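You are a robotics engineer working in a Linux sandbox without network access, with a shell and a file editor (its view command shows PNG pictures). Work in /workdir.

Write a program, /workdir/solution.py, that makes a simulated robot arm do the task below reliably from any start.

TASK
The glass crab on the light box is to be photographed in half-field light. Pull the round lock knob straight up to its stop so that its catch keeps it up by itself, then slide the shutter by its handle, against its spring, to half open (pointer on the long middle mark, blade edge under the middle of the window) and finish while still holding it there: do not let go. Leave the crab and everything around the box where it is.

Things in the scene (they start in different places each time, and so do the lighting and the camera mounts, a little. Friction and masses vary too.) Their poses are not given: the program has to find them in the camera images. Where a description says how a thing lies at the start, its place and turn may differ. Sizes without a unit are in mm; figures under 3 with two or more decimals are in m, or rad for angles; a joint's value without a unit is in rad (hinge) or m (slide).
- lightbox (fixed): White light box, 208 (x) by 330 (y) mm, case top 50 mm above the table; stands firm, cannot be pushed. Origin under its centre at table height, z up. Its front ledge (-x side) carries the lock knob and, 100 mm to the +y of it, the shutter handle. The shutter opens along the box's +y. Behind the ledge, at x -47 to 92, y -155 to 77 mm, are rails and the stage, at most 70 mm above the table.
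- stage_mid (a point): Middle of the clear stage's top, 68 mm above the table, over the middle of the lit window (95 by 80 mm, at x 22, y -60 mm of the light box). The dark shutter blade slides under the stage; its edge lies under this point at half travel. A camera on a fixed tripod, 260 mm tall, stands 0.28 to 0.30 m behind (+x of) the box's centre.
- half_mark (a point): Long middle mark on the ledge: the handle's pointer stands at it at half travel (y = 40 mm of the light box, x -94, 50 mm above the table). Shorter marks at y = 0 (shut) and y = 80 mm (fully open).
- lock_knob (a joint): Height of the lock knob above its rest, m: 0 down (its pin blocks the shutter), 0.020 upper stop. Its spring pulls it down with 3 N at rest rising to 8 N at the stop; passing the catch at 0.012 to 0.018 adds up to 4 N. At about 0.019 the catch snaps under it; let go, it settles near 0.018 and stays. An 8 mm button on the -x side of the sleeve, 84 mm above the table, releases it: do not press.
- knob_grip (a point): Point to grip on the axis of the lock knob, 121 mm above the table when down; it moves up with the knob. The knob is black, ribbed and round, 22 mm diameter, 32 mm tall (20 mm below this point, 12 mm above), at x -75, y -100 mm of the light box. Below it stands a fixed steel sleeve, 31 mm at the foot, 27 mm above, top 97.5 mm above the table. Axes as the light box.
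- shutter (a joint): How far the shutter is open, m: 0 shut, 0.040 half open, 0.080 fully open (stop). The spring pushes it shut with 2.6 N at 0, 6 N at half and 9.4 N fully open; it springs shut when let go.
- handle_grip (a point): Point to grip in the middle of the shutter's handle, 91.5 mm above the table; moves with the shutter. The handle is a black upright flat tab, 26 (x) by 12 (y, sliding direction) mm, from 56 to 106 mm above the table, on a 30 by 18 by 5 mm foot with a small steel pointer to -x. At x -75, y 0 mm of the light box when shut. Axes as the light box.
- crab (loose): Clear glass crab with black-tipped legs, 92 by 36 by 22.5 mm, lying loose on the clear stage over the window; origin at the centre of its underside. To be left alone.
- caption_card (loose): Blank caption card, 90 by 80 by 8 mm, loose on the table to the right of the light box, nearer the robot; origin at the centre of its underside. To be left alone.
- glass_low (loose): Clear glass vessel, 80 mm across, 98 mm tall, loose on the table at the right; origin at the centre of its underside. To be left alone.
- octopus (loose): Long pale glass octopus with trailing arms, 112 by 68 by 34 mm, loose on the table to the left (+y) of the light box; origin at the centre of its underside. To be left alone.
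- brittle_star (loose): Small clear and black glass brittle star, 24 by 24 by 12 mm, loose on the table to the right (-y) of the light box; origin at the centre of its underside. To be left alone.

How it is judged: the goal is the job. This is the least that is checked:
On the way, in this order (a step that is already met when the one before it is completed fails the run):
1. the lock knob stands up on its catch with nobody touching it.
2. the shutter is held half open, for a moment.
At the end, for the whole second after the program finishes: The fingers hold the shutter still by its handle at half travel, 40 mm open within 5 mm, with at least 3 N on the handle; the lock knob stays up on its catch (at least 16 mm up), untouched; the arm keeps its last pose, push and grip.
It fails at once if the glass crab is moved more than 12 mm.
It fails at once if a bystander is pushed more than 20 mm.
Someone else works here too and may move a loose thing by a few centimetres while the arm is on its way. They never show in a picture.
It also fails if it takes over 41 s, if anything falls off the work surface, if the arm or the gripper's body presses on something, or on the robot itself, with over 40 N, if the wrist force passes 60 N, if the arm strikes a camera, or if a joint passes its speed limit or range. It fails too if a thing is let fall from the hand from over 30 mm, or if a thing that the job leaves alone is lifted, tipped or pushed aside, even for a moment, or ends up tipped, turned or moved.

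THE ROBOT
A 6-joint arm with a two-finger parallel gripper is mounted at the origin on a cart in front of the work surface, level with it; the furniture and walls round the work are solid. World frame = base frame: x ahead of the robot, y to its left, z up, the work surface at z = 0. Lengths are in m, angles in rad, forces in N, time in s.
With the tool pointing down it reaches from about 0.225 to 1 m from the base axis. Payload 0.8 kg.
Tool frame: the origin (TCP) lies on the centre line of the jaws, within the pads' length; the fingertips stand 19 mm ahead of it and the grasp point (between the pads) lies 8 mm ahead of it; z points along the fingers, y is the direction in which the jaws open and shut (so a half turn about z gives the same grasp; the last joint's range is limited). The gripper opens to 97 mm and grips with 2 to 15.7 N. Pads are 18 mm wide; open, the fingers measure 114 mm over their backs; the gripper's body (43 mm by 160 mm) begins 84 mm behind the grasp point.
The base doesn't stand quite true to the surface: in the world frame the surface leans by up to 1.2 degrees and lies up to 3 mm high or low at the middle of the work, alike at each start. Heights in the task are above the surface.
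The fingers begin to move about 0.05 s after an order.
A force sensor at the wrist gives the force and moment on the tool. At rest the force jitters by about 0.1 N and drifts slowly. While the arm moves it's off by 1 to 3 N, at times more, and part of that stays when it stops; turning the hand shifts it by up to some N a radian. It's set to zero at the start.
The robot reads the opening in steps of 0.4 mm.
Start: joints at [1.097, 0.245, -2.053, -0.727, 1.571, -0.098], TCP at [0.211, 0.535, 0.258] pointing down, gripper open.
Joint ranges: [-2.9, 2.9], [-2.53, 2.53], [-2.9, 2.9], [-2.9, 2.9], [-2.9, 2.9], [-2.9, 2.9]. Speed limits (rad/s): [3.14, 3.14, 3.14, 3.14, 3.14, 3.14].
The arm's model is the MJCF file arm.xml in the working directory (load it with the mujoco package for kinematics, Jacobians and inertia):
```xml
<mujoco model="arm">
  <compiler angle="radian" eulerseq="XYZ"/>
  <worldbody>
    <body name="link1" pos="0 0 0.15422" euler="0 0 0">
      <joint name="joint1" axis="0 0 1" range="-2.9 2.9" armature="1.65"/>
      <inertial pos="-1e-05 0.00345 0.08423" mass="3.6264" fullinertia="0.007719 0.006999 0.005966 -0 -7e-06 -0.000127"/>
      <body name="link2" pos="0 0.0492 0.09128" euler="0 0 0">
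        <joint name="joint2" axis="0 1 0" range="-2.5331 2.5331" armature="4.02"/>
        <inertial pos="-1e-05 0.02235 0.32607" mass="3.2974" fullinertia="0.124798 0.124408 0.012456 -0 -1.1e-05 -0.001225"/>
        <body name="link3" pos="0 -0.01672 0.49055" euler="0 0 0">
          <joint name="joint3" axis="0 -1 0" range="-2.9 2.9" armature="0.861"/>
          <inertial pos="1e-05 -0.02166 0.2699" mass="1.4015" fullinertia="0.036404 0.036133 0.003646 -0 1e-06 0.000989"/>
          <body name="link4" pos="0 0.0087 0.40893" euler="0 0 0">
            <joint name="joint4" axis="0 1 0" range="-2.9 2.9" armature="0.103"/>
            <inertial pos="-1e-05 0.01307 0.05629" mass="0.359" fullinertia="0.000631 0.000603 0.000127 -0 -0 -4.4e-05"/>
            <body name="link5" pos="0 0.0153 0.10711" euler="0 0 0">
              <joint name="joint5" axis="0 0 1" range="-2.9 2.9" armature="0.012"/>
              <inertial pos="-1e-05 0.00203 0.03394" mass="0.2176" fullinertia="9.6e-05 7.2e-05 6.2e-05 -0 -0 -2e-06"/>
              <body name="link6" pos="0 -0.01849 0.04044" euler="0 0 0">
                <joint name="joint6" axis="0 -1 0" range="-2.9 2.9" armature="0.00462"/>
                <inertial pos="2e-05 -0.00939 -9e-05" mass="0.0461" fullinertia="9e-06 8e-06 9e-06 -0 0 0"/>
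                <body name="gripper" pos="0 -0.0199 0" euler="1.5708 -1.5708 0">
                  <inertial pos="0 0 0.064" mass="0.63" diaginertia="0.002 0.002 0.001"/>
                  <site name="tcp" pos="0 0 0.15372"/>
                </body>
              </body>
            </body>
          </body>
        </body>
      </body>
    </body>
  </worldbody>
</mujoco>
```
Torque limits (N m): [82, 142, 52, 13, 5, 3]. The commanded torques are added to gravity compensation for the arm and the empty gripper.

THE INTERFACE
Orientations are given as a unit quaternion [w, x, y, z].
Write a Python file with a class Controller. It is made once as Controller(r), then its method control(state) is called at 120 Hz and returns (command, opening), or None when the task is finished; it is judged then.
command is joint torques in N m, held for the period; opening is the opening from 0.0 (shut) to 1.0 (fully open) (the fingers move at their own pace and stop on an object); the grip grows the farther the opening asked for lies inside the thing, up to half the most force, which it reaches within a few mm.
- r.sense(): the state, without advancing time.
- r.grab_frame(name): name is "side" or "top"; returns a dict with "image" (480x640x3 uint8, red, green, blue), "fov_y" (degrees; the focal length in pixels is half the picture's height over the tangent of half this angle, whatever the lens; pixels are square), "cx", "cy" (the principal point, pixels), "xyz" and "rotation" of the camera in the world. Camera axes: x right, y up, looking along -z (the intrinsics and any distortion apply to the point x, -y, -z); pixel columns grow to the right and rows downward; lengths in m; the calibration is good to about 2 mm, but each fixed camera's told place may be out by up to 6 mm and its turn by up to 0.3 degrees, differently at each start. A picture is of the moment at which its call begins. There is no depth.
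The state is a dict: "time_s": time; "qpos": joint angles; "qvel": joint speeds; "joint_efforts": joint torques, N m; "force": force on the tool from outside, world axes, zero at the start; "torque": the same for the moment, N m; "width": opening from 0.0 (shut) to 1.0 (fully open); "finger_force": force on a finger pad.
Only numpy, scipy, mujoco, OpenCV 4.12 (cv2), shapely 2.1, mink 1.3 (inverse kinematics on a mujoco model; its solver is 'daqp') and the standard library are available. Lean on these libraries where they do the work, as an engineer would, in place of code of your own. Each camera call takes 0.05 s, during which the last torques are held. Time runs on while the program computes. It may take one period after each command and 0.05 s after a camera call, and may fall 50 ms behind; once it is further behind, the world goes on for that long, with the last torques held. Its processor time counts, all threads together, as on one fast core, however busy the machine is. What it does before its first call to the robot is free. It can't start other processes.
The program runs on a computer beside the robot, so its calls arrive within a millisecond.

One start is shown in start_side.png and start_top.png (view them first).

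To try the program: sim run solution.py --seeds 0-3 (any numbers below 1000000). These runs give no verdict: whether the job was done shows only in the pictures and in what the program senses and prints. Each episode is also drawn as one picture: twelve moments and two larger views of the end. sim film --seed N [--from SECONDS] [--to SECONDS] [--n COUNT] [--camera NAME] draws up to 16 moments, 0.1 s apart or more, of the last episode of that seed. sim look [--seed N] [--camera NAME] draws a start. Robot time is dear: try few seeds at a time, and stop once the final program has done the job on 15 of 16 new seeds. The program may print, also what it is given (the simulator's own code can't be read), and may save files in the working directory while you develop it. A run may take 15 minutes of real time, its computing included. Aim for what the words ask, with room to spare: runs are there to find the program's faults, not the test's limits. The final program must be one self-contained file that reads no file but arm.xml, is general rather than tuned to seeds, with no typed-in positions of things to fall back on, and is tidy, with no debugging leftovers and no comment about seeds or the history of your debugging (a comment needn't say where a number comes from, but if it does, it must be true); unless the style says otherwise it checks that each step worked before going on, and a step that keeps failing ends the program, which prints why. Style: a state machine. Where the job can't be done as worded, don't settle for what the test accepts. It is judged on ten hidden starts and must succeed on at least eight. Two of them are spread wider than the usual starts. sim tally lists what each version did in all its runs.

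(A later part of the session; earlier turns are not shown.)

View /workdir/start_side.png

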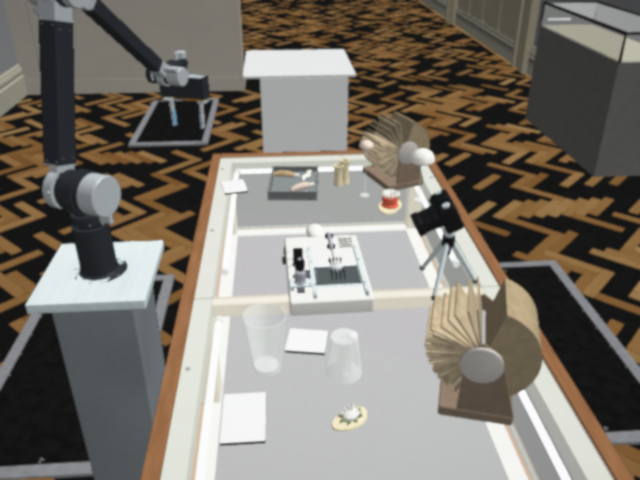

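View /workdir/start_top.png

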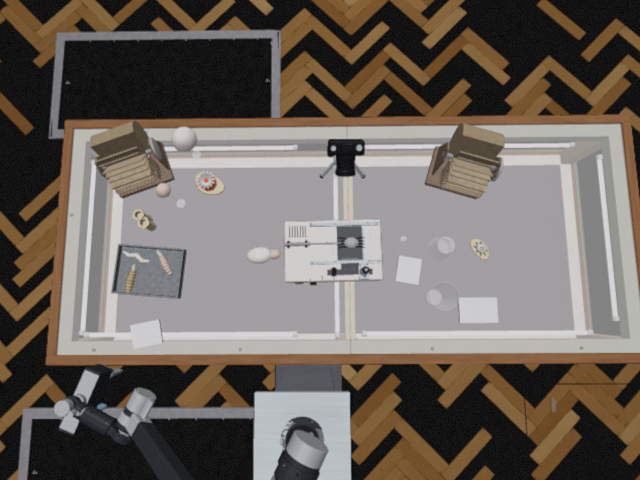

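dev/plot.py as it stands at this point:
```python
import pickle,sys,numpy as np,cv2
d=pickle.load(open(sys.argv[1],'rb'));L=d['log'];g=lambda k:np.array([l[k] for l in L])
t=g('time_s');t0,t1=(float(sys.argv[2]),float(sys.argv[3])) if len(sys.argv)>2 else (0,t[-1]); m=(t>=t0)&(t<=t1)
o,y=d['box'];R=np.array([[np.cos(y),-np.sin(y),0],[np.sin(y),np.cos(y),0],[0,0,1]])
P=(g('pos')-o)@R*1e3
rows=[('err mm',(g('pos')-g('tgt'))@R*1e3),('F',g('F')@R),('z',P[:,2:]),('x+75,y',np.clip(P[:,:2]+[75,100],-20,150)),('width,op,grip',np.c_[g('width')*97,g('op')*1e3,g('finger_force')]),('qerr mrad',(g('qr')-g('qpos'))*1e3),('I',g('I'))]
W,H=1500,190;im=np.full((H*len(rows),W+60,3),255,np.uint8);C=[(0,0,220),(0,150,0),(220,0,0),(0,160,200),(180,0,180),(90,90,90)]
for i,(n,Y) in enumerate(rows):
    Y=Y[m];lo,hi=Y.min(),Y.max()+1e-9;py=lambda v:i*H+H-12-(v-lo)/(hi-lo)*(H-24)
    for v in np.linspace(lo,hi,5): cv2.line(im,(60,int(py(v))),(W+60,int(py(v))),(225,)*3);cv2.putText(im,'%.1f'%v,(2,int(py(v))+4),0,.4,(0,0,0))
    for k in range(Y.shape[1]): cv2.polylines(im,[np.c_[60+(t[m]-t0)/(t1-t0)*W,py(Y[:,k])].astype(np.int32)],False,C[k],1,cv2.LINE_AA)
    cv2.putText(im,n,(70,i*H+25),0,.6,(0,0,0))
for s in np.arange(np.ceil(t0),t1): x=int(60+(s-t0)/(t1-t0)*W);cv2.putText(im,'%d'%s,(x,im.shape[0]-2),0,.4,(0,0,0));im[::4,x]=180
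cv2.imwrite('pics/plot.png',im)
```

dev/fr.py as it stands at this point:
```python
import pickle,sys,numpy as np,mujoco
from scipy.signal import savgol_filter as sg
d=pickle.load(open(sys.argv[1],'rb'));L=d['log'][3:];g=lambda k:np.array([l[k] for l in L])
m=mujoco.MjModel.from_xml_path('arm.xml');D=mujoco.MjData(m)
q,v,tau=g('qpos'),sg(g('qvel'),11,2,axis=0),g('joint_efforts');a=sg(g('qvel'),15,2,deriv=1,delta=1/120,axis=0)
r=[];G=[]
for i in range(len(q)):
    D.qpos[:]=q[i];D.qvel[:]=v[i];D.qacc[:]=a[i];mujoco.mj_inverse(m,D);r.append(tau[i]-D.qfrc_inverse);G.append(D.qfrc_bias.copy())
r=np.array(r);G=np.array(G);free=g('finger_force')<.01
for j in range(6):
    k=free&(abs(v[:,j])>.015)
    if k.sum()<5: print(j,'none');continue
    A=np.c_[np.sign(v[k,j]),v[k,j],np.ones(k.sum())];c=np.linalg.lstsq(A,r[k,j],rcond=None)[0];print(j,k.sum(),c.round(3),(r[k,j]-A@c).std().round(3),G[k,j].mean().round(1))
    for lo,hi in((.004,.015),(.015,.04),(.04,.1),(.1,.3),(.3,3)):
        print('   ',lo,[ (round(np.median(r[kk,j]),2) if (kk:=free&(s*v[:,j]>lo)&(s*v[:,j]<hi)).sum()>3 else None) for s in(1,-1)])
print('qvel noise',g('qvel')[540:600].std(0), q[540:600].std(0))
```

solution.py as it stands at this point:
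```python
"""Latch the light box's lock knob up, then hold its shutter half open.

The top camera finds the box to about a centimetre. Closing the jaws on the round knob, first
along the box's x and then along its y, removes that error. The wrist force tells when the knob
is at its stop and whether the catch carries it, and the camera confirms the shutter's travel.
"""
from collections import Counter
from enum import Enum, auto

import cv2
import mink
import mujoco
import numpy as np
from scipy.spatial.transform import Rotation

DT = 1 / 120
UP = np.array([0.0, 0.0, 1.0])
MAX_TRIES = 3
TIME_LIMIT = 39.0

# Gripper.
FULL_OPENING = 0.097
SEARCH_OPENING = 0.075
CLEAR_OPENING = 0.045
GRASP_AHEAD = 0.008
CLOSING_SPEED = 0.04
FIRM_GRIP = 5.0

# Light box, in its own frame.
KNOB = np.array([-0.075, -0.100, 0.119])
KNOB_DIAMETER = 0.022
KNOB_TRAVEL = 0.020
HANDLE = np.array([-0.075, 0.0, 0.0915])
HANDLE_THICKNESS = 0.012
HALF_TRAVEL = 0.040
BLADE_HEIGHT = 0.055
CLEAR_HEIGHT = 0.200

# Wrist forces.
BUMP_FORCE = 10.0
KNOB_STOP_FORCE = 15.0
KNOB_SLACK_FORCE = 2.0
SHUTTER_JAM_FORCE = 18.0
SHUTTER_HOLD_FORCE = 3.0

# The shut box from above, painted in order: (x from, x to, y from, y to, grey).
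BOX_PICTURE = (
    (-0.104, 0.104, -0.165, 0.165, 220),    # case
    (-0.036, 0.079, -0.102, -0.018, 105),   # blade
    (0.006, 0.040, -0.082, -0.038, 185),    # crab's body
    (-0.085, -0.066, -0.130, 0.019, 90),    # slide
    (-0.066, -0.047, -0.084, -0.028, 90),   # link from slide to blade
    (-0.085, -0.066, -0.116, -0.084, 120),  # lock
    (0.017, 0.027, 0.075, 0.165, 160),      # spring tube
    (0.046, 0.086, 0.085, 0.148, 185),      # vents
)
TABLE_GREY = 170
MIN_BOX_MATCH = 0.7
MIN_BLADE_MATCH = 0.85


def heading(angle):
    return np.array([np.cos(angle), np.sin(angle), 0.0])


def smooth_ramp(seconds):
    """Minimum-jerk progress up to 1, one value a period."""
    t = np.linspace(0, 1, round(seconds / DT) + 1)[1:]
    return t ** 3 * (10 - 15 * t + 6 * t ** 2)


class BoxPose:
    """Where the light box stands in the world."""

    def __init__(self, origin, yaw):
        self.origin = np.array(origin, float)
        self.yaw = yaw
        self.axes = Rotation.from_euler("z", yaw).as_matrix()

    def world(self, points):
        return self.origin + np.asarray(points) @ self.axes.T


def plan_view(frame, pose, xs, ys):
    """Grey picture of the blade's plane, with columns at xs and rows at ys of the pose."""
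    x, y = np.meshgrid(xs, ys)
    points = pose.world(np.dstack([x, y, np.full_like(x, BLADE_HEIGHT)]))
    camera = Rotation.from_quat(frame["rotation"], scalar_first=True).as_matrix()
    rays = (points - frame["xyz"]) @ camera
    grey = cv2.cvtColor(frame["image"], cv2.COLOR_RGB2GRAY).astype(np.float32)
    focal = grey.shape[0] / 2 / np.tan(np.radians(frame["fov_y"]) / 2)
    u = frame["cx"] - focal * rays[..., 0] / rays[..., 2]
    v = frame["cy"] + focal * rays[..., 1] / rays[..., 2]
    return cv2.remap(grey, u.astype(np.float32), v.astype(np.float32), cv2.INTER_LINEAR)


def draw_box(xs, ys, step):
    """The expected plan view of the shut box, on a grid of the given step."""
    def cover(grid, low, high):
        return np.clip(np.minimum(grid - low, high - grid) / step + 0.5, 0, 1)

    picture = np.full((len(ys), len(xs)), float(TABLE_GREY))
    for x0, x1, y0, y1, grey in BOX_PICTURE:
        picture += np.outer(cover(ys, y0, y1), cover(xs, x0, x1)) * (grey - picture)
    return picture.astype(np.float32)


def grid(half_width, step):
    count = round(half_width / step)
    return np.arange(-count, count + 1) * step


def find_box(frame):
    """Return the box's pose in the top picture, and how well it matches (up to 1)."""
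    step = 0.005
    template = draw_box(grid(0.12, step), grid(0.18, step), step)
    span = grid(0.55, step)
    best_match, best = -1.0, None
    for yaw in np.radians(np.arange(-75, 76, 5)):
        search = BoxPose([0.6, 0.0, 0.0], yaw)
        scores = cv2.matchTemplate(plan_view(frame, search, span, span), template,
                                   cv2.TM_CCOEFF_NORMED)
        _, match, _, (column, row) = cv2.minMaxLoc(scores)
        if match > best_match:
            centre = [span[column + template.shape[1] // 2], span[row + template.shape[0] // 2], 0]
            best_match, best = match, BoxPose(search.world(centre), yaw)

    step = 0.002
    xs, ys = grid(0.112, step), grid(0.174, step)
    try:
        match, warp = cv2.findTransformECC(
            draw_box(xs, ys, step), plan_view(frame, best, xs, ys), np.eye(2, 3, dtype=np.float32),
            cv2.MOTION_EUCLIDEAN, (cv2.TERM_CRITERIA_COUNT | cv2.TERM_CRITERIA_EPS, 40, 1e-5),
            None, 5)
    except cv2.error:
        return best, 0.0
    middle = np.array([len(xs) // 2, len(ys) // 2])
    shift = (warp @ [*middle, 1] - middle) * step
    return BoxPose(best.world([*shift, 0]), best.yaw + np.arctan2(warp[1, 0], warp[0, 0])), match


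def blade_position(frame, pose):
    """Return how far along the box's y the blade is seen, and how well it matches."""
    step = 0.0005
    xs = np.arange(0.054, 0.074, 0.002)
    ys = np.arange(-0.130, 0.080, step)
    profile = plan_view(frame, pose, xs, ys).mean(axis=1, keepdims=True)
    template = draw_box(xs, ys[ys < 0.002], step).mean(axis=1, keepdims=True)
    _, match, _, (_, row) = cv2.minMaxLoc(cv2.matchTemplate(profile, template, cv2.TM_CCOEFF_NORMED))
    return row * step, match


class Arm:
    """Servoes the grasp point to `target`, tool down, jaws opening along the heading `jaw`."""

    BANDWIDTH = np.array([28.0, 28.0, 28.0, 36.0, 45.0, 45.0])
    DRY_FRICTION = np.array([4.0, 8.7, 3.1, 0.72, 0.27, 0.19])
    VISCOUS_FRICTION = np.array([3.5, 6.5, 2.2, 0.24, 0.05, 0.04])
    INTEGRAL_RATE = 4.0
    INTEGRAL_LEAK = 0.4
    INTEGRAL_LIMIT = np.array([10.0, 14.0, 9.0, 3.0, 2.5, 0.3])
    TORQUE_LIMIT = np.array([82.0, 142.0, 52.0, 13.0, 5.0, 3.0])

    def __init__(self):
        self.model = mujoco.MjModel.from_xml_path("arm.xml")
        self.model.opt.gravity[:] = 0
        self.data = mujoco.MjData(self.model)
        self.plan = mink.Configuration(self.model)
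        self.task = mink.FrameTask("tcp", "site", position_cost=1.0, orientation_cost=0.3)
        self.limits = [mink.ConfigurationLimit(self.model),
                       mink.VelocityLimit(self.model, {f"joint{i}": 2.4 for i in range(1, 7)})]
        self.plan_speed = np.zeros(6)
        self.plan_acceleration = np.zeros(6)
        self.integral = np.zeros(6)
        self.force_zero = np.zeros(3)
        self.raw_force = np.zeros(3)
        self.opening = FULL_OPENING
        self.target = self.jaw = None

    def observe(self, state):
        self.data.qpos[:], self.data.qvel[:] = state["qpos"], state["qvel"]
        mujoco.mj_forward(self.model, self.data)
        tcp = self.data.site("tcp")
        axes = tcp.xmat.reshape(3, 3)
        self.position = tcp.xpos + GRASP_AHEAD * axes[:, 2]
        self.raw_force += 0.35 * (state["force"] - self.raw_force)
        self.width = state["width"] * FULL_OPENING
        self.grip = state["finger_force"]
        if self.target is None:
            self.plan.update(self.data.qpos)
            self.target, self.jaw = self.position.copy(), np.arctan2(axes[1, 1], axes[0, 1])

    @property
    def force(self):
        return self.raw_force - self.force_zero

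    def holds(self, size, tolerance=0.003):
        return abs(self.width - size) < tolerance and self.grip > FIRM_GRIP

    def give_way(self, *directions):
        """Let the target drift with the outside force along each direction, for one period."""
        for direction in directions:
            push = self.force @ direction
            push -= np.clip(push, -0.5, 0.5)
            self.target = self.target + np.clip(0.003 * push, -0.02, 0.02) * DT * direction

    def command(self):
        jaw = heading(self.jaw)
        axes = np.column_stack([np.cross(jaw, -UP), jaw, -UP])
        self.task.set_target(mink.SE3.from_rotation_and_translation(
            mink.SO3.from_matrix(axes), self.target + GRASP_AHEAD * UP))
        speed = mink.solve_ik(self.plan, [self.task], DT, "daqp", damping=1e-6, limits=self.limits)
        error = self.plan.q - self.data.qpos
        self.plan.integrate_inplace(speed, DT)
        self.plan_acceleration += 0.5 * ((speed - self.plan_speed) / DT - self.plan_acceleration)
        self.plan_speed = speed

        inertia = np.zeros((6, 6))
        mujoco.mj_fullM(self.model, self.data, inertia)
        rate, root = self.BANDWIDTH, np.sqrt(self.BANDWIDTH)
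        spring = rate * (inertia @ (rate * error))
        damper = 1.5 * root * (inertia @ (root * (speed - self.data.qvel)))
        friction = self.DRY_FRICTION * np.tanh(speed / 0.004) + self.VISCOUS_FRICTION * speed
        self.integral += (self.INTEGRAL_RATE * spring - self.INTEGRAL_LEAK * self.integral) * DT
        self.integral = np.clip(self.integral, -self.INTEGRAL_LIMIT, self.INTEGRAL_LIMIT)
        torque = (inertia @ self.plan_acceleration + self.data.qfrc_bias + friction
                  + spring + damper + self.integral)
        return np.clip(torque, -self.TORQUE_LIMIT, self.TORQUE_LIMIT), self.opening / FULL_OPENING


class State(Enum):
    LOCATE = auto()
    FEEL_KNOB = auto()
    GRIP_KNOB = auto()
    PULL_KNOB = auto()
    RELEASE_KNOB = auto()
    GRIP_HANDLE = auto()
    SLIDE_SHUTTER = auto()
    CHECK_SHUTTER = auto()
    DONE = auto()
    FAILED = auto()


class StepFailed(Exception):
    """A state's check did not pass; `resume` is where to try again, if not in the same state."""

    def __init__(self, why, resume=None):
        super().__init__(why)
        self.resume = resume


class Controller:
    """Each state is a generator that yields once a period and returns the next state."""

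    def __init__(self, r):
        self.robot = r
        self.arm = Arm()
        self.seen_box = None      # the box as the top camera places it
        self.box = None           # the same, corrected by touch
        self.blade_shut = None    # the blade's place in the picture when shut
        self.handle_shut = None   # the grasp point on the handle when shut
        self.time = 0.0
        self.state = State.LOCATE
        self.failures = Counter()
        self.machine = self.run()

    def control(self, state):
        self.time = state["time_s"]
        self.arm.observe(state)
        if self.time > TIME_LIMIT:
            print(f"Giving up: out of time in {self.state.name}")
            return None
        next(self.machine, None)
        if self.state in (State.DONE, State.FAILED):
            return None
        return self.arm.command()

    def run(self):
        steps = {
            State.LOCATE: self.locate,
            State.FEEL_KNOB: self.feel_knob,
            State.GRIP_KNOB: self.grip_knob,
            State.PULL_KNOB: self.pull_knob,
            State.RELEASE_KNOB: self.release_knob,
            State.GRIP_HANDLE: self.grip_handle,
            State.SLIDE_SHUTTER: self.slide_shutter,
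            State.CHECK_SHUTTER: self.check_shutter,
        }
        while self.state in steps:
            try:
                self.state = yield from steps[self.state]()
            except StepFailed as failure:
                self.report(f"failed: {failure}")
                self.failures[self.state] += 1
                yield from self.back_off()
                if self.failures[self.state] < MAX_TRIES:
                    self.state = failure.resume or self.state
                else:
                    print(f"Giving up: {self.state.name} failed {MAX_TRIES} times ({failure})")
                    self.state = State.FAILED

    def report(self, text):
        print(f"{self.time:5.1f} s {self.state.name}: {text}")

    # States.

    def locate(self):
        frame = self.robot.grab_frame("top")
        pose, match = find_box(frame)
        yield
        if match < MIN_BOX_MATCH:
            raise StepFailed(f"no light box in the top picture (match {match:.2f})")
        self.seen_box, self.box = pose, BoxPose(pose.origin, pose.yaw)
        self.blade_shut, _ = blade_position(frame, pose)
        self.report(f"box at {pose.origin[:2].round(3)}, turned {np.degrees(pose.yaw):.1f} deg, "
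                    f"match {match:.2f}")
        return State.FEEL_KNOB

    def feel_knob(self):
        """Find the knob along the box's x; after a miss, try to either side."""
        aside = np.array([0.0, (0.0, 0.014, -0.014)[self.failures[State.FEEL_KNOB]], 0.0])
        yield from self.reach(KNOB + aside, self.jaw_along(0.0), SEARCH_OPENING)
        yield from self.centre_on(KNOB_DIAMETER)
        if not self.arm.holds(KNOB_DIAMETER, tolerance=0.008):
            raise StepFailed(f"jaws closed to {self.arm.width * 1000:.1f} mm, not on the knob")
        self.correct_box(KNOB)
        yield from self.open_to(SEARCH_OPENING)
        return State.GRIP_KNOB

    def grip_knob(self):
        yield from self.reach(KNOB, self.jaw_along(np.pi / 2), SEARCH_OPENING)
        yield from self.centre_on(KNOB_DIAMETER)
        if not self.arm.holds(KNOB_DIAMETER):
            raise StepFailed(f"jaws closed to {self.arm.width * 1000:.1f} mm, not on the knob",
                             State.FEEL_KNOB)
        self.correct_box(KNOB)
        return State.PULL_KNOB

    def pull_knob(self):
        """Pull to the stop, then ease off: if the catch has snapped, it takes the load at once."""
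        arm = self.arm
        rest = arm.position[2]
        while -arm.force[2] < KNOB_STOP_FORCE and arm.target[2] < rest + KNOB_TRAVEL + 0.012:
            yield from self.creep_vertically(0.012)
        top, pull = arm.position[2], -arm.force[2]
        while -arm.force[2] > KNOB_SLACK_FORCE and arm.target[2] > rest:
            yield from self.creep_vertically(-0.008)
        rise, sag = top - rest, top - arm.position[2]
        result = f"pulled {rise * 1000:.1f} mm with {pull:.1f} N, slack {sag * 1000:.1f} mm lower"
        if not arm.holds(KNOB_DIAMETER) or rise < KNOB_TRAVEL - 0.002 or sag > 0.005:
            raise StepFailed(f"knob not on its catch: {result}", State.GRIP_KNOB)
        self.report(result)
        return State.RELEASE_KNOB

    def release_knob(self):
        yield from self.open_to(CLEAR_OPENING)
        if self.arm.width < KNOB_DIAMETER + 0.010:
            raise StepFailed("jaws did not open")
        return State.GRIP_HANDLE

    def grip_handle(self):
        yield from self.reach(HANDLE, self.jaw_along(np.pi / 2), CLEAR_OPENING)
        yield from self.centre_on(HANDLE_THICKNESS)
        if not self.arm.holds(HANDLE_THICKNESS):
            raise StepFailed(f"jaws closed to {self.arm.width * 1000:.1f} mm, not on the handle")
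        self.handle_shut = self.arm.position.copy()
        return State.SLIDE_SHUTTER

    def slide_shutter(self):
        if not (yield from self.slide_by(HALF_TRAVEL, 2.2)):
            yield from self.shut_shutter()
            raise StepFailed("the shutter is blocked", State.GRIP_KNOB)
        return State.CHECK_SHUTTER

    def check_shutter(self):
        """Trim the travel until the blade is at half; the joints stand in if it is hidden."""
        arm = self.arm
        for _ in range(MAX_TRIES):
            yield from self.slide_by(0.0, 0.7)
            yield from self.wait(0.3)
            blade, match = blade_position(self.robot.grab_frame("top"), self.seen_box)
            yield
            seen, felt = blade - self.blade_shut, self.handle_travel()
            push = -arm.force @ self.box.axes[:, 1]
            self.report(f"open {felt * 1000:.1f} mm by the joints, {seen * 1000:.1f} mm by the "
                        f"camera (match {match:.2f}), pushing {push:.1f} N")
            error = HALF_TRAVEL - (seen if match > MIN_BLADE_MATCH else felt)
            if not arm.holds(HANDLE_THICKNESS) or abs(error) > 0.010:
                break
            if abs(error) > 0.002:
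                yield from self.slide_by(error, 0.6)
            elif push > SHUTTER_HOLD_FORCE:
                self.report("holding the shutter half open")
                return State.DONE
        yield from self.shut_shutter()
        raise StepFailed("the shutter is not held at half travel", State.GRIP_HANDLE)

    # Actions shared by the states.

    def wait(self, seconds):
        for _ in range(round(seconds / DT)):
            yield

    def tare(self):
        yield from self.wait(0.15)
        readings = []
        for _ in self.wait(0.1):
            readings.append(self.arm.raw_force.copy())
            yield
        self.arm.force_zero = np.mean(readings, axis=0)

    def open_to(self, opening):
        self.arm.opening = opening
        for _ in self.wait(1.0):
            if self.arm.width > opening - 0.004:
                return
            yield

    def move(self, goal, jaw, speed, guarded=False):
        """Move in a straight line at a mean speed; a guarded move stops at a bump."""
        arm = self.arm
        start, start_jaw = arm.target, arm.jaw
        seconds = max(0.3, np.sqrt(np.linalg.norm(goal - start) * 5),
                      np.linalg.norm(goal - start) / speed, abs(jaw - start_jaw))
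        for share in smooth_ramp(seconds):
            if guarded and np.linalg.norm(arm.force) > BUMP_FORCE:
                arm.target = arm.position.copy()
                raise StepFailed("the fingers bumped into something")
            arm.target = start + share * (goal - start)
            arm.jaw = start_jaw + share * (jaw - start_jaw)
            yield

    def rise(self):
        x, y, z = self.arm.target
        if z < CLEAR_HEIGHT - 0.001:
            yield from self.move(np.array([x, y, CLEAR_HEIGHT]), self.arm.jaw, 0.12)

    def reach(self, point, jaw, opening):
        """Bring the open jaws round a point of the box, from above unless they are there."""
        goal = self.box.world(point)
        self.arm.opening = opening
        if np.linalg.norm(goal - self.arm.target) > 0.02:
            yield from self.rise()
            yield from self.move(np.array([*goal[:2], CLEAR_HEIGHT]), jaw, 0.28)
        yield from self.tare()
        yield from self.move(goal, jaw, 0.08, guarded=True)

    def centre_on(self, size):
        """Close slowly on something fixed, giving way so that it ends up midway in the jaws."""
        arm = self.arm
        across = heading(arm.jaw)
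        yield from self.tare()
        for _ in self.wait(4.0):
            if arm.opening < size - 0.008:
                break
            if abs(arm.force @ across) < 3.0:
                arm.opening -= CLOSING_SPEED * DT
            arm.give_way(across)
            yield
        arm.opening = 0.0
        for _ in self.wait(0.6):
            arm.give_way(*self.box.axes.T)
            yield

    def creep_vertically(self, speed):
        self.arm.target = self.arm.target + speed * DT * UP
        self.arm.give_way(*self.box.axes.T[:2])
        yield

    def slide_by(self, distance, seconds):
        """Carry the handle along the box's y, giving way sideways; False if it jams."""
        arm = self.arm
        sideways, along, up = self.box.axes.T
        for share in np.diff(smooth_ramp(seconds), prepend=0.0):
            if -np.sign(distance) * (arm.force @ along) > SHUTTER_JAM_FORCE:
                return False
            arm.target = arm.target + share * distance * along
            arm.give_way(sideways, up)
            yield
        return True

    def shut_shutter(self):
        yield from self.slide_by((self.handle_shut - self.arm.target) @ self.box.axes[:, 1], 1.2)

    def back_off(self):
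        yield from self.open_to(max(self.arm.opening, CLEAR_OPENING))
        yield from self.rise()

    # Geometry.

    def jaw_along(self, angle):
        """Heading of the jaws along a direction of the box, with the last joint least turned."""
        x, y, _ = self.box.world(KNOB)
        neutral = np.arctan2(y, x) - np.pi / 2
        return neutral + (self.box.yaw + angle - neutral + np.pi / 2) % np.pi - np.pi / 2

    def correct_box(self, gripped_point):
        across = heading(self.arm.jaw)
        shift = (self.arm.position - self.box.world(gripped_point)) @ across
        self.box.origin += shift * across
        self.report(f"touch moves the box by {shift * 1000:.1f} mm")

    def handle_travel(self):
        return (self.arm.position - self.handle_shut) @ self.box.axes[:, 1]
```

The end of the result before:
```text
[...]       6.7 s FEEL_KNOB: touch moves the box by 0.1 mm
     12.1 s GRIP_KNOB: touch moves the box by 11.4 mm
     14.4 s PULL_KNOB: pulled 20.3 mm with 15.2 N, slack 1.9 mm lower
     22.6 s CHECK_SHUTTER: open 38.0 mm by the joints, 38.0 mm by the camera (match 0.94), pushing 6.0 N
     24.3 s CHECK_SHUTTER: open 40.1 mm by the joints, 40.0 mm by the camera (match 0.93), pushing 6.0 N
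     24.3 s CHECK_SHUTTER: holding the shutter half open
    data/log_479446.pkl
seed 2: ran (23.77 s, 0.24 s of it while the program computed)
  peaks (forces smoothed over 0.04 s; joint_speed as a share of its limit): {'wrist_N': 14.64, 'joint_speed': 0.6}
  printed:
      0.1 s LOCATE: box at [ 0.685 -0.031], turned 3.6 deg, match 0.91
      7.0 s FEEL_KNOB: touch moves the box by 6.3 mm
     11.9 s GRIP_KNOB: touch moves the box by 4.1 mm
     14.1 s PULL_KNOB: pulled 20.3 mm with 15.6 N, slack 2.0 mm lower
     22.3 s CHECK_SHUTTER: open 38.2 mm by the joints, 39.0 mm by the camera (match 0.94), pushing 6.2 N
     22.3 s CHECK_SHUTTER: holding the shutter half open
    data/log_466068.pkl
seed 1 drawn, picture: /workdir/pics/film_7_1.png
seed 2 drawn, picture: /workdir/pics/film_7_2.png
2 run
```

```bash
cd /workdir; python dev/plot.py data/log_479446.pkl; python dev/fr.py data/log_479446.pkl | grep -v '^  '; python dev/fr.py data/log_466068.pkl | grep -v '^  '
```

View /workdir/pics/plot.png

```text
0 388 [ 4.688  3.715 -0.193] 0.333 -0.0
1 684 [10.279  7.095  0.097] 0.486 -15.2
2 649 [3.626 2.216 0.108] 0.146 7.1
3 652 [ 0.838  0.272 -0.023] 0.044 -1.5
4 none
5 544 [0.229 0.043 0.   ] 0.013 -0.0
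qvel noise [0.00142803 0.00169069 0.00162582 0.00157538 0.00140498 0.0015066 ] [6.64623254e-06 6.15983642e-06 8.13223357e-06 7.27762975e-06
 6.08030669e-06 6.92248896e-06]
0 383 [ 4.702  3.716 -0.176] 0.311 -0.0
1 674 [10.253  7.184  0.104] 0.492 -15.1
2 638 [3.621 2.252 0.104] 0.134 7.1
3 637 [ 0.837  0.271 -0.022] 0.045 -1.5
4 none
5 539 [ 0.232  0.04  -0.   ] 0.013 -0.0
qvel noise [0.00166537 0.00182536 0.00126918 0.0016111  0.00130105 0.00157674] [7.08063853e-06 6.42649598e-06 6.76971751e-06 6.89245909e-06
 8.29506497e-06 7.10693950e-06]
```

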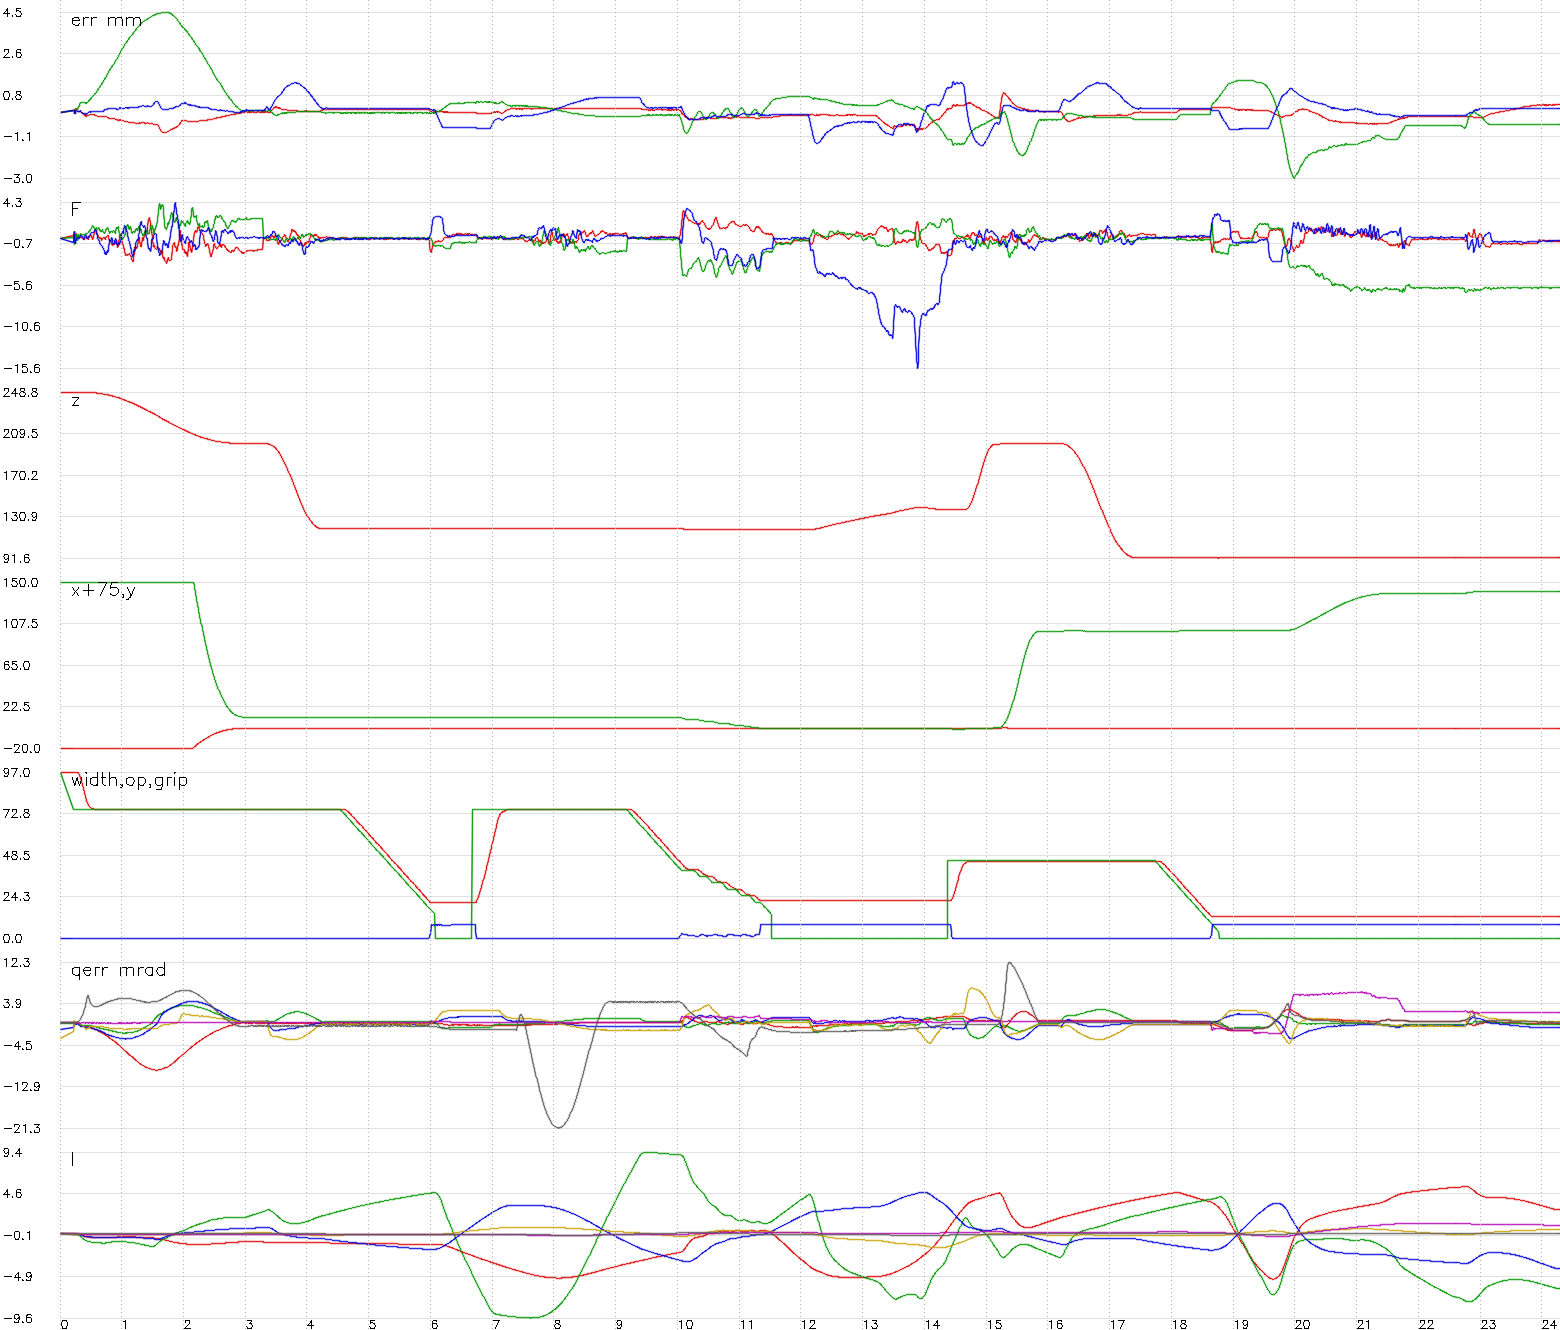

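```bash
cd /workdir; python - <<'E'
s=open('solution.py').read()
def rep(a,b):
    global s
    assert s.count(a)==1,a
    s=s.replace(a,b)
rep('''self.slide_by(HALF_TRAVEL, 2.2)):
            yield from self.shut_shutter()''','''self.slide_to(HALF_TRAVEL, 2.2)):
            yield from self.slide_to(0.0, 0.6)''')
rep('''        for _ in range(MAX_TRIES):
            yield from self.slide_by(0.0, 0.7)
''','''        along = self.box.axes[:, 1]
        aim = HALF_TRAVEL
        for _ in range(MAX_TRIES):
            yield from self.slide_to(aim, 0.8)
''')
rep('''            seen, felt = blade - self.blade_shut, self.handle_travel()
            push = -arm.force @ self.box.axes[:, 1]
''','''            seen, felt = blade - self.blade_shut, (arm.position - self.handle_shut) @ along
            push = -arm.force @ along
''')
rep('''            if abs(error) > 0.002:
                yield from self.slide_by(error, 0.6)
            elif push > SHUTTER_HOLD_FORCE:
                self.report("holding the shutter half open")
                return State.DONE
        yield from self.shut_shutter()
''','''            if abs(error) < 0.0018 and push > SHUTTER_HOLD_FORCE:
                self.report("holding the shutter half open")
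                return State.DONE
            aim += error
        yield from self.slide_to(0.0, 1.2)
''')
rep('''    def slide_by(self, distance, seconds):
        """Carry the handle along the box's y, giving way sideways; False if it jams."""
        arm = self.arm
        sideways, along, up = self.box.axes.T
''','''    def slide_to(self, travel, seconds):
        """Carry the handle to a distance from shut, giving way sideways; False if it jams."""
        arm = self.arm
        sideways, along, up = self.box.axes.T
        distance = travel - (arm.target - self.handle_shut) @ along
''')
rep('''    def shut_shutter(self):
        yield from self.slide_by((self.handle_shut - self.arm.target) @ self.box.axes[:, 1], 1.2)

''','')
rep('''
    def handle_travel(self):
        return (self.arm.position - self.handle_shut) @ self.box.axes[:, 1]
''','')
rep('''        seconds = max(0.3, np.sqrt(np.linalg.norm(goal - start) * 5),
                      np.linalg.norm(goal - start) / speed, abs(jaw - start_jaw))
''','''        distance = np.linalg.norm(goal - start)
        seconds = max(0.3, distance / speed, np.sqrt(5.8 * distance / MAX_ACCELERATION),
                      abs(jaw - start_jaw) / TURN_SPEED)
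''')
rep('''TIME_LIMIT = 39.0
''','''TIME_LIMIT = 39.5
MAX_ACCELERATION = 1.2
TURN_SPEED = 1.0
''')
rep('''KNOB = np.array([-0.075, -0.100, 0.119])
''','''KNOB = np.array([-0.075, -0.100, 0.119])    # gripped a little low, to leave room for slip
''')
open('solution.py','w').write(s)
# fault injection
a=s.replace("self.seen_box, self.box = pose, BoxPose(pose.origin, pose.yaw)","self.seen_box, self.box = pose, BoxPose(pose.world([0.008,-0.028,0]), pose.yaw)")
open('dev/f_offset.py','w').write(a)
b=s.replace("arm.target[2] < rest + KNOB_TRAVEL + 0.012","arm.target[2] < rest + (0.032 if self.failures else 0.0165)")
open('dev/f_short.py','w').write(b)
E
sim run dev/f_offset.py --seeds 0; sim run dev/f_short.py --seeds 3
```

```text
seed 0: ran (30.71 s)
  peaks (forces smoothed over 0.04 s; joint_speed as a share of its limit): {'wrist_N': 14.39, 'joint_speed': 0.61}
  printed:
      0.1 s LOCATE: box at [ 0.63  -0.084], turned -15.7 deg, match 0.93
      6.7 s FEEL_KNOB: failed: jaws closed to 0.4 mm, not on the knob
     12.5 s FEEL_KNOB: touch moves the box by 11.1 mm
     18.9 s GRIP_KNOB: touch moves the box by -23.9 mm
     21.1 s PULL_KNOB: pulled 20.3 mm with 15.2 N, slack 1.9 mm lower
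     29.4 s CHECK_SHUTTER: open 38.9 mm by the joints, 39.5 mm by the camera (match 0.94), pushing 6.2 N
     29.4 s CHECK_SHUTTER: holding the shutter half open
seed 0 drawn, picture: /workdir/pics/film_8_0.png
1 run
seed 3: ran (31.62 s, 0.06 s of it while the program computed)
  peaks (forces smoothed over 0.04 s; joint_speed as a share of its limit): {'wrist_N': 14.62, 'joint_speed': 0.6}
  printed:
      0.1 s LOCATE: box at [ 0.643 -0.041], turned 14.5 deg, match 0.89
      6.6 s FEEL_KNOB: touch moves the box by -0.7 mm
     11.4 s GRIP_KNOB: touch moves the box by -3.0 mm
     14.9 s PULL_KNOB: failed: knob not on its catch: pulled 15.8 mm with 10.0 N, slack 15.7 mm lower
     19.7 s GRIP_KNOB: touch moves the box by 0.0 mm
     22.0 s PULL_KNOB: pulled 20.3 mm with 15.3 N, slack 2.0 mm lower
     30.3 s CHECK_SHUTTER: open 39.3 mm by the joints, 40.0 mm by the camera (match 0.93), pushing 6.3 N
     30.3 s CHECK_SHUTTER: holding the shutter half open
seed 3 drawn, picture: /workdir/pics/film_9_3.png
1 run
```

```bash
cd /workdir; sed -n 1,215p solution.py; awk 'length>100' solution.py; sim run solution.py --seeds 100-105
```

```text
"""Latch the light box's lock knob up, then hold its shutter half open.

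The top camera finds the box to about a centimetre. Closing the jaws on the round knob, first
along the box's x and then along its y, removes that error. The wrist force tells when the knob
is at its stop and whether the catch carries it, and the camera confirms the shutter's travel.
"""
from collections import Counter
from enum import Enum, auto

import cv2
import mink
import mujoco
import numpy as np
from scipy.spatial.transform import Rotation

DT = 1 / 120
UP = np.array([0.0, 0.0, 1.0])
MAX_TRIES = 3
TIME_LIMIT = 39.5
MAX_ACCELERATION = 1.2
TURN_SPEED = 1.0

# Gripper.
FULL_OPENING = 0.097
SEARCH_OPENING = 0.075
CLEAR_OPENING = 0.045
GRASP_AHEAD = 0.008
CLOSING_SPEED = 0.04
FIRM_GRIP = 5.0

# Light box, in its own frame.
KNOB = np.array([-0.075, -0.100, 0.119])    # gripped a little low, to leave room for slip
KNOB_DIAMETER = 0.022
KNOB_TRAVEL = 0.020
HANDLE = np.array([-0.075, 0.0, 0.0915])
HANDLE_THICKNESS = 0.012
HALF_TRAVEL = 0.040
BLADE_HEIGHT = 0.055
CLEAR_HEIGHT = 0.200

# Wrist forces.
BUMP_FORCE = 10.0
KNOB_STOP_FORCE = 15.0
KNOB_SLACK_FORCE = 2.0
SHUTTER_JAM_FORCE = 18.0
SHUTTER_HOLD_FORCE = 3.0

# The shut box from above, painted in order: (x from, x to, y from, y to, grey).
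BOX_PICTURE = (
    (-0.104, 0.104, -0.165, 0.165, 220),    # case
    (-0.036, 0.079, -0.102, -0.018, 105),   # blade
    (0.006, 0.040, -0.082, -0.038, 185),    # crab's body
    (-0.085, -0.066, -0.130, 0.019, 90),    # slide
    (-0.066, -0.047, -0.084, -0.028, 90),   # link from slide to blade
    (-0.085, -0.066, -0.116, -0.084, 120),  # lock
    (0.017, 0.027, 0.075, 0.165, 160),      # spring tube
    (0.046, 0.086, 0.085, 0.148, 185),      # vents
)
TABLE_GREY = 170
MIN_BOX_MATCH = 0.7
MIN_BLADE_MATCH = 0.85


def heading(angle):
    return np.array([np.cos(angle), np.sin(angle), 0.0])


def smooth_ramp(seconds):
    """Minimum-jerk progress up to 1, one value a period."""
    t = np.linspace(0, 1, round(seconds / DT) + 1)[1:]
    return t ** 3 * (10 - 15 * t + 6 * t ** 2)


class BoxPose:
    """Where the light box stands in the world."""

    def __init__(self, origin, yaw):
        self.origin = np.array(origin, float)
        self.yaw = yaw
        self.axes = Rotation.from_euler("z", yaw).as_matrix()

    def world(self, points):
        return self.origin + np.asarray(points) @ self.axes.T


def plan_view(frame, pose, xs, ys):
    """Grey picture of the blade's plane, with columns at xs and rows at ys of the pose."""
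    x, y = np.meshgrid(xs, ys)
    points = pose.world(np.dstack([x, y, np.full_like(x, BLADE_HEIGHT)]))
    camera = Rotation.from_quat(frame["rotation"], scalar_first=True).as_matrix()
    rays = (points - frame["xyz"]) @ camera
    grey = cv2.cvtColor(frame["image"], cv2.COLOR_RGB2GRAY).astype(np.float32)
    focal = grey.shape[0] / 2 / np.tan(np.radians(frame["fov_y"]) / 2)
    u = frame["cx"] - focal * rays[..., 0] / rays[..., 2]
    v = frame["cy"] + focal * rays[..., 1] / rays[..., 2]
    return cv2.remap(grey, u.astype(np.float32), v.astype(np.float32), cv2.INTER_LINEAR)


def draw_box(xs, ys, step):
    """The expected plan view of the shut box, on a grid of the given step."""
    def cover(grid, low, high):
        return np.clip(np.minimum(grid - low, high - grid) / step + 0.5, 0, 1)

    picture = np.full((len(ys), len(xs)), float(TABLE_GREY))
    for x0, x1, y0, y1, grey in BOX_PICTURE:
        picture += np.outer(cover(ys, y0, y1), cover(xs, x0, x1)) * (grey - picture)
    return picture.astype(np.float32)


def grid(half_width, step):
    count = round(half_width / step)
    return np.arange(-count, count + 1) * step


def find_box(frame):
    """Return the box's pose in the top picture, and how well it matches (up to 1)."""
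    step = 0.005
    template = draw_box(grid(0.12, step), grid(0.18, step), step)
    span = grid(0.55, step)
    best_match, best = -1.0, None
    for yaw in np.radians(np.arange(-75, 76, 5)):
        search = BoxPose([0.6, 0.0, 0.0], yaw)
        scores = cv2.matchTemplate(plan_view(frame, search, span, span), template,
                                   cv2.TM_CCOEFF_NORMED)
        _, match, _, (column, row) = cv2.minMaxLoc(scores)
        if match > best_match:
            centre = [span[column + template.shape[1] // 2], span[row + template.shape[0] // 2], 0]
            best_match, best = match, BoxPose(search.world(centre), yaw)

    step = 0.002
    xs, ys = grid(0.112, step), grid(0.174, step)
    try:
        match, warp = cv2.findTransformECC(
            draw_box(xs, ys, step), plan_view(frame, best, xs, ys), np.eye(2, 3, dtype=np.float32),
            cv2.MOTION_EUCLIDEAN, (cv2.TERM_CRITERIA_COUNT | cv2.TERM_CRITERIA_EPS, 40, 1e-5),
            None, 5)
    except cv2.error:
        return best, 0.0
    middle = np.array([len(xs) // 2, len(ys) // 2])
    shift = (warp @ [*middle, 1] - middle) * step
    return BoxPose(best.world([*shift, 0]), best.yaw + np.arctan2(warp[1, 0], warp[0, 0])), match


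def blade_position(frame, pose):
    """Return how far along the box's y the blade is seen, and how well it matches."""
    step = 0.0005
    xs = np.arange(0.054, 0.074, 0.002)
    ys = np.arange(-0.130, 0.080, step)
    profile = plan_view(frame, pose, xs, ys).mean(axis=1, keepdims=True)
    template = draw_box(xs, ys[ys < 0.002], step).mean(axis=1, keepdims=True)
    _, match, _, (_, row) = cv2.minMaxLoc(cv2.matchTemplate(profile, template, cv2.TM_CCOEFF_NORMED))
    return row * step, match


class Arm:
    """Servoes the grasp point to `target`, tool down, jaws opening along the heading `jaw`."""

    BANDWIDTH = np.array([28.0, 28.0, 28.0, 36.0, 45.0, 45.0])
    DRY_FRICTION = np.array([4.0, 8.7, 3.1, 0.72, 0.27, 0.19])
    VISCOUS_FRICTION = np.array([3.5, 6.5, 2.2, 0.24, 0.05, 0.04])
    INTEGRAL_RATE = 4.0
    INTEGRAL_LEAK = 0.4
    INTEGRAL_LIMIT = np.array([10.0, 14.0, 9.0, 3.0, 2.5, 0.3])
    TORQUE_LIMIT = np.array([82.0, 142.0, 52.0, 13.0, 5.0, 3.0])

    def __init__(self):
        self.model = mujoco.MjModel.from_xml_path("arm.xml")
        self.model.opt.gravity[:] = 0
        self.data = mujoco.MjData(self.model)
        self.plan = mink.Configuration(self.model)
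        self.task = mink.FrameTask("tcp", "site", position_cost=1.0, orientation_cost=0.3)
        self.limits = [mink.ConfigurationLimit(self.model),
                       mink.VelocityLimit(self.model, {f"joint{i}": 2.4 for i in range(1, 7)})]
        self.plan_speed = np.zeros(6)
        self.plan_acceleration = np.zeros(6)
        self.integral = np.zeros(6)
        self.force_zero = np.zeros(3)
        self.raw_force = np.zeros(3)
        self.opening = FULL_OPENING
        self.target = self.jaw = None

    def observe(self, state):
        self.data.qpos[:], self.data.qvel[:] = state["qpos"], state["qvel"]
        mujoco.mj_forward(self.model, self.data)
        tcp = self.data.site("tcp")
        axes = tcp.xmat.reshape(3, 3)
        self.position = tcp.xpos + GRASP_AHEAD * axes[:, 2]
        self.raw_force += 0.35 * (state["force"] - self.raw_force)
        self.width = state["width"] * FULL_OPENING
        self.grip = state["finger_force"]
        if self.target is None:
            self.plan.update(self.data.qpos)
            self.target, self.jaw = self.position.copy(), np.arctan2(axes[1, 1], axes[0, 1])

    @property
    def force(self):
        return self.raw_force - self.force_zero

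    def holds(self, size, tolerance=0.003):
        return abs(self.width - size) < tolerance and self.grip > FIRM_GRIP

    def give_way(self, *directions):
        """Let the target drift with the outside force along each direction, for one period."""
        for direction in directions:
            push = self.force @ direction
            push -= np.clip(push, -0.5, 0.5)
            self.target = self.target + np.clip(0.003 * push, -0.02, 0.02) * DT * direction

    def command(self):
        jaw = heading(self.jaw)
        axes = np.column_stack([np.cross(jaw, -UP), jaw, -UP])
        self.task.set_target(mink.SE3.from_rotation_and_translation(
            mink.SO3.from_matrix(axes), self.target + GRASP_AHEAD * UP))
        speed = mink.solve_ik(self.plan, [self.task], DT, "daqp", damping=1e-6, limits=self.limits)
        error = self.plan.q - self.data.qpos
    _, match, _, (_, row) = cv2.minMaxLoc(cv2.matchTemplate(profile, template, cv2.TM_CCOEFF_NORMED))
seed 100: ran (23.01 s, 0.17 s of it while the program computed)
  peaks (forces smoothed over 0.04 s; joint_speed as a share of its limit): {'wrist_N': 14.07, 'joint_speed': 0.6}
  printed:
      0.2 s LOCATE: box at [0.536 0.095], turned -1.1 deg, match 0.89
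      6.0 s FEEL_KNOB: touch moves the box by 1.4 mm
     11.2 s GRIP_KNOB: touch moves the box by -7.7 mm
     13.4 s PULL_KNOB: pulled 20.4 mm with 15.0 N, slack 1.9 mm lower
     21.7 s CHECK_SHUTTER: open 39.1 mm by the joints, 40.0 mm by the camera (match 0.95), pushing 6.4 N
     21.7 s CHECK_SHUTTER: holding the shutter half open
seed 101: ran (23.19 s, 0.11 s of it while the program computed)
  peaks (forces smoothed over 0.04 s; joint_speed as a share of its limit): {'wrist_N': 14.3, 'joint_speed': 0.6}
  printed:
      0.2 s LOCATE: box at [ 0.628 -0.104], turned -4.0 deg, match 0.92
      6.8 s FEEL_KNOB: touch moves the box by 0.7 mm
     11.4 s GRIP_KNOB: touch moves the box by 1.3 mm
     13.6 s PULL_KNOB: pulled 20.3 mm with 15.6 N, slack 2.0 mm lower
     21.9 s CHECK_SHUTTER: open 39.1 mm by the joints, 39.5 mm by the camera (match 0.94), pushing 6.2 N
     21.9 s CHECK_SHUTTER: holding the shutter half open
seed 102: ran (24.37 s, 0.18 s of it while the program computed)
  peaks (forces smoothed over 0.04 s; joint_speed as a share of its limit): {'wrist_N': 14.34, 'joint_speed': 0.6}
  printed:
      0.2 s LOCATE: box at [ 0.628 -0.004], turned -33.2 deg, match 0.92
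      6.4 s FEEL_KNOB: touch moves the box by -3.1 mm
     11.7 s GRIP_KNOB: touch moves the box by 9.0 mm
     14.8 s PULL_KNOB: pulled 31.6 mm with 14.5 N, slack 1.9 mm lower
     23.1 s CHECK_SHUTTER: open 39.3 mm by the joints, 40.0 mm by the camera (match 0.96), pushing 5.7 N
     23.1 s CHECK_SHUTTER: holding the shutter half open
seed 103: ran (23.97 s, 0.17 s of it while the program computed)
  peaks (forces smoothed over 0.04 s; joint_speed as a share of its limit): {'wrist_N': 13.86, 'joint_speed': 0.6}
  printed:
      0.2 s LOCATE: box at [0.584 0.091], turned 7.5 deg, match 0.92
      6.6 s FEEL_KNOB: touch moves the box by 2.6 mm
     12.2 s GRIP_KNOB: touch moves the box by 13.2 mm
     14.3 s PULL_KNOB: pulled 20.5 mm with 15.0 N, slack 1.9 mm lower
     22.7 s CHECK_SHUTTER: open 39.3 mm by the joints, 40.0 mm by the camera (match 0.94), pushing 6.8 N
     22.7 s CHECK_SHUTTER: holding the shutter half open
seed 104: ran (23.64 s)
  peaks (forces smoothed over 0.04 s; joint_speed as a share of its limit): {'wrist_N': 14.16, 'joint_speed': 0.6}
  printed:
      0.1 s LOCATE: box at [0.56  0.031], turned -23.8 deg, match 0.91
      6.4 s FEEL_KNOB: touch moves the box by 6.8 mm
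     11.0 s GRIP_KNOB: touch moves the box by 0.3 mm
     14.1 s PULL_KNOB: pulled 31.7 mm with 14.1 N, slack 1.8 mm lower
     22.3 s CHECK_SHUTTER: open 38.9 mm by the joints, 39.5 mm by the camera (match 0.94), pushing 5.6 N
     22.3 s CHECK_SHUTTER: holding the shutter half open
seed 105: ran (24.02 s, 0.08 s of it while the program computed)
  peaks (forces smoothed over 0.04 s; joint_speed as a share of its limit): {'wrist_N': 13.9, 'joint_speed': 0.6}
  printed:
      0.1 s LOCATE: box at [0.628 0.021], turned -1.6 deg, match 0.88
      6.9 s FEEL_KNOB: touch moves the box by 5.2 mm
     12.2 s GRIP_KNOB: touch moves the box by 10.3 mm
     14.4 s PULL_KNOB: pulled 20.4 mm with 15.0 N, slack 1.9 mm lower
     22.7 s CHECK_SHUTTER: open 39.1 mm by the joints, 39.0 mm by the camera (match 0.94), pushing 6.6 N
     22.7 s CHECK_SHUTTER: holding the shutter half open
seed 100 drawn, picture: /workdir/pics/film_15_100.png
seed 101 drawn, picture: /workdir/pics/film_15_101.png
seed 102 drawn, picture: /workdir/pics/film_15_102.png
seed 103 drawn, picture: /workdir/pics/film_15_103.png
seed 104 drawn, picture: /workdir/pics/film_15_104.png
seed 105 drawn, picture: /workdir/pics/film_15_105.png
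6 run
```

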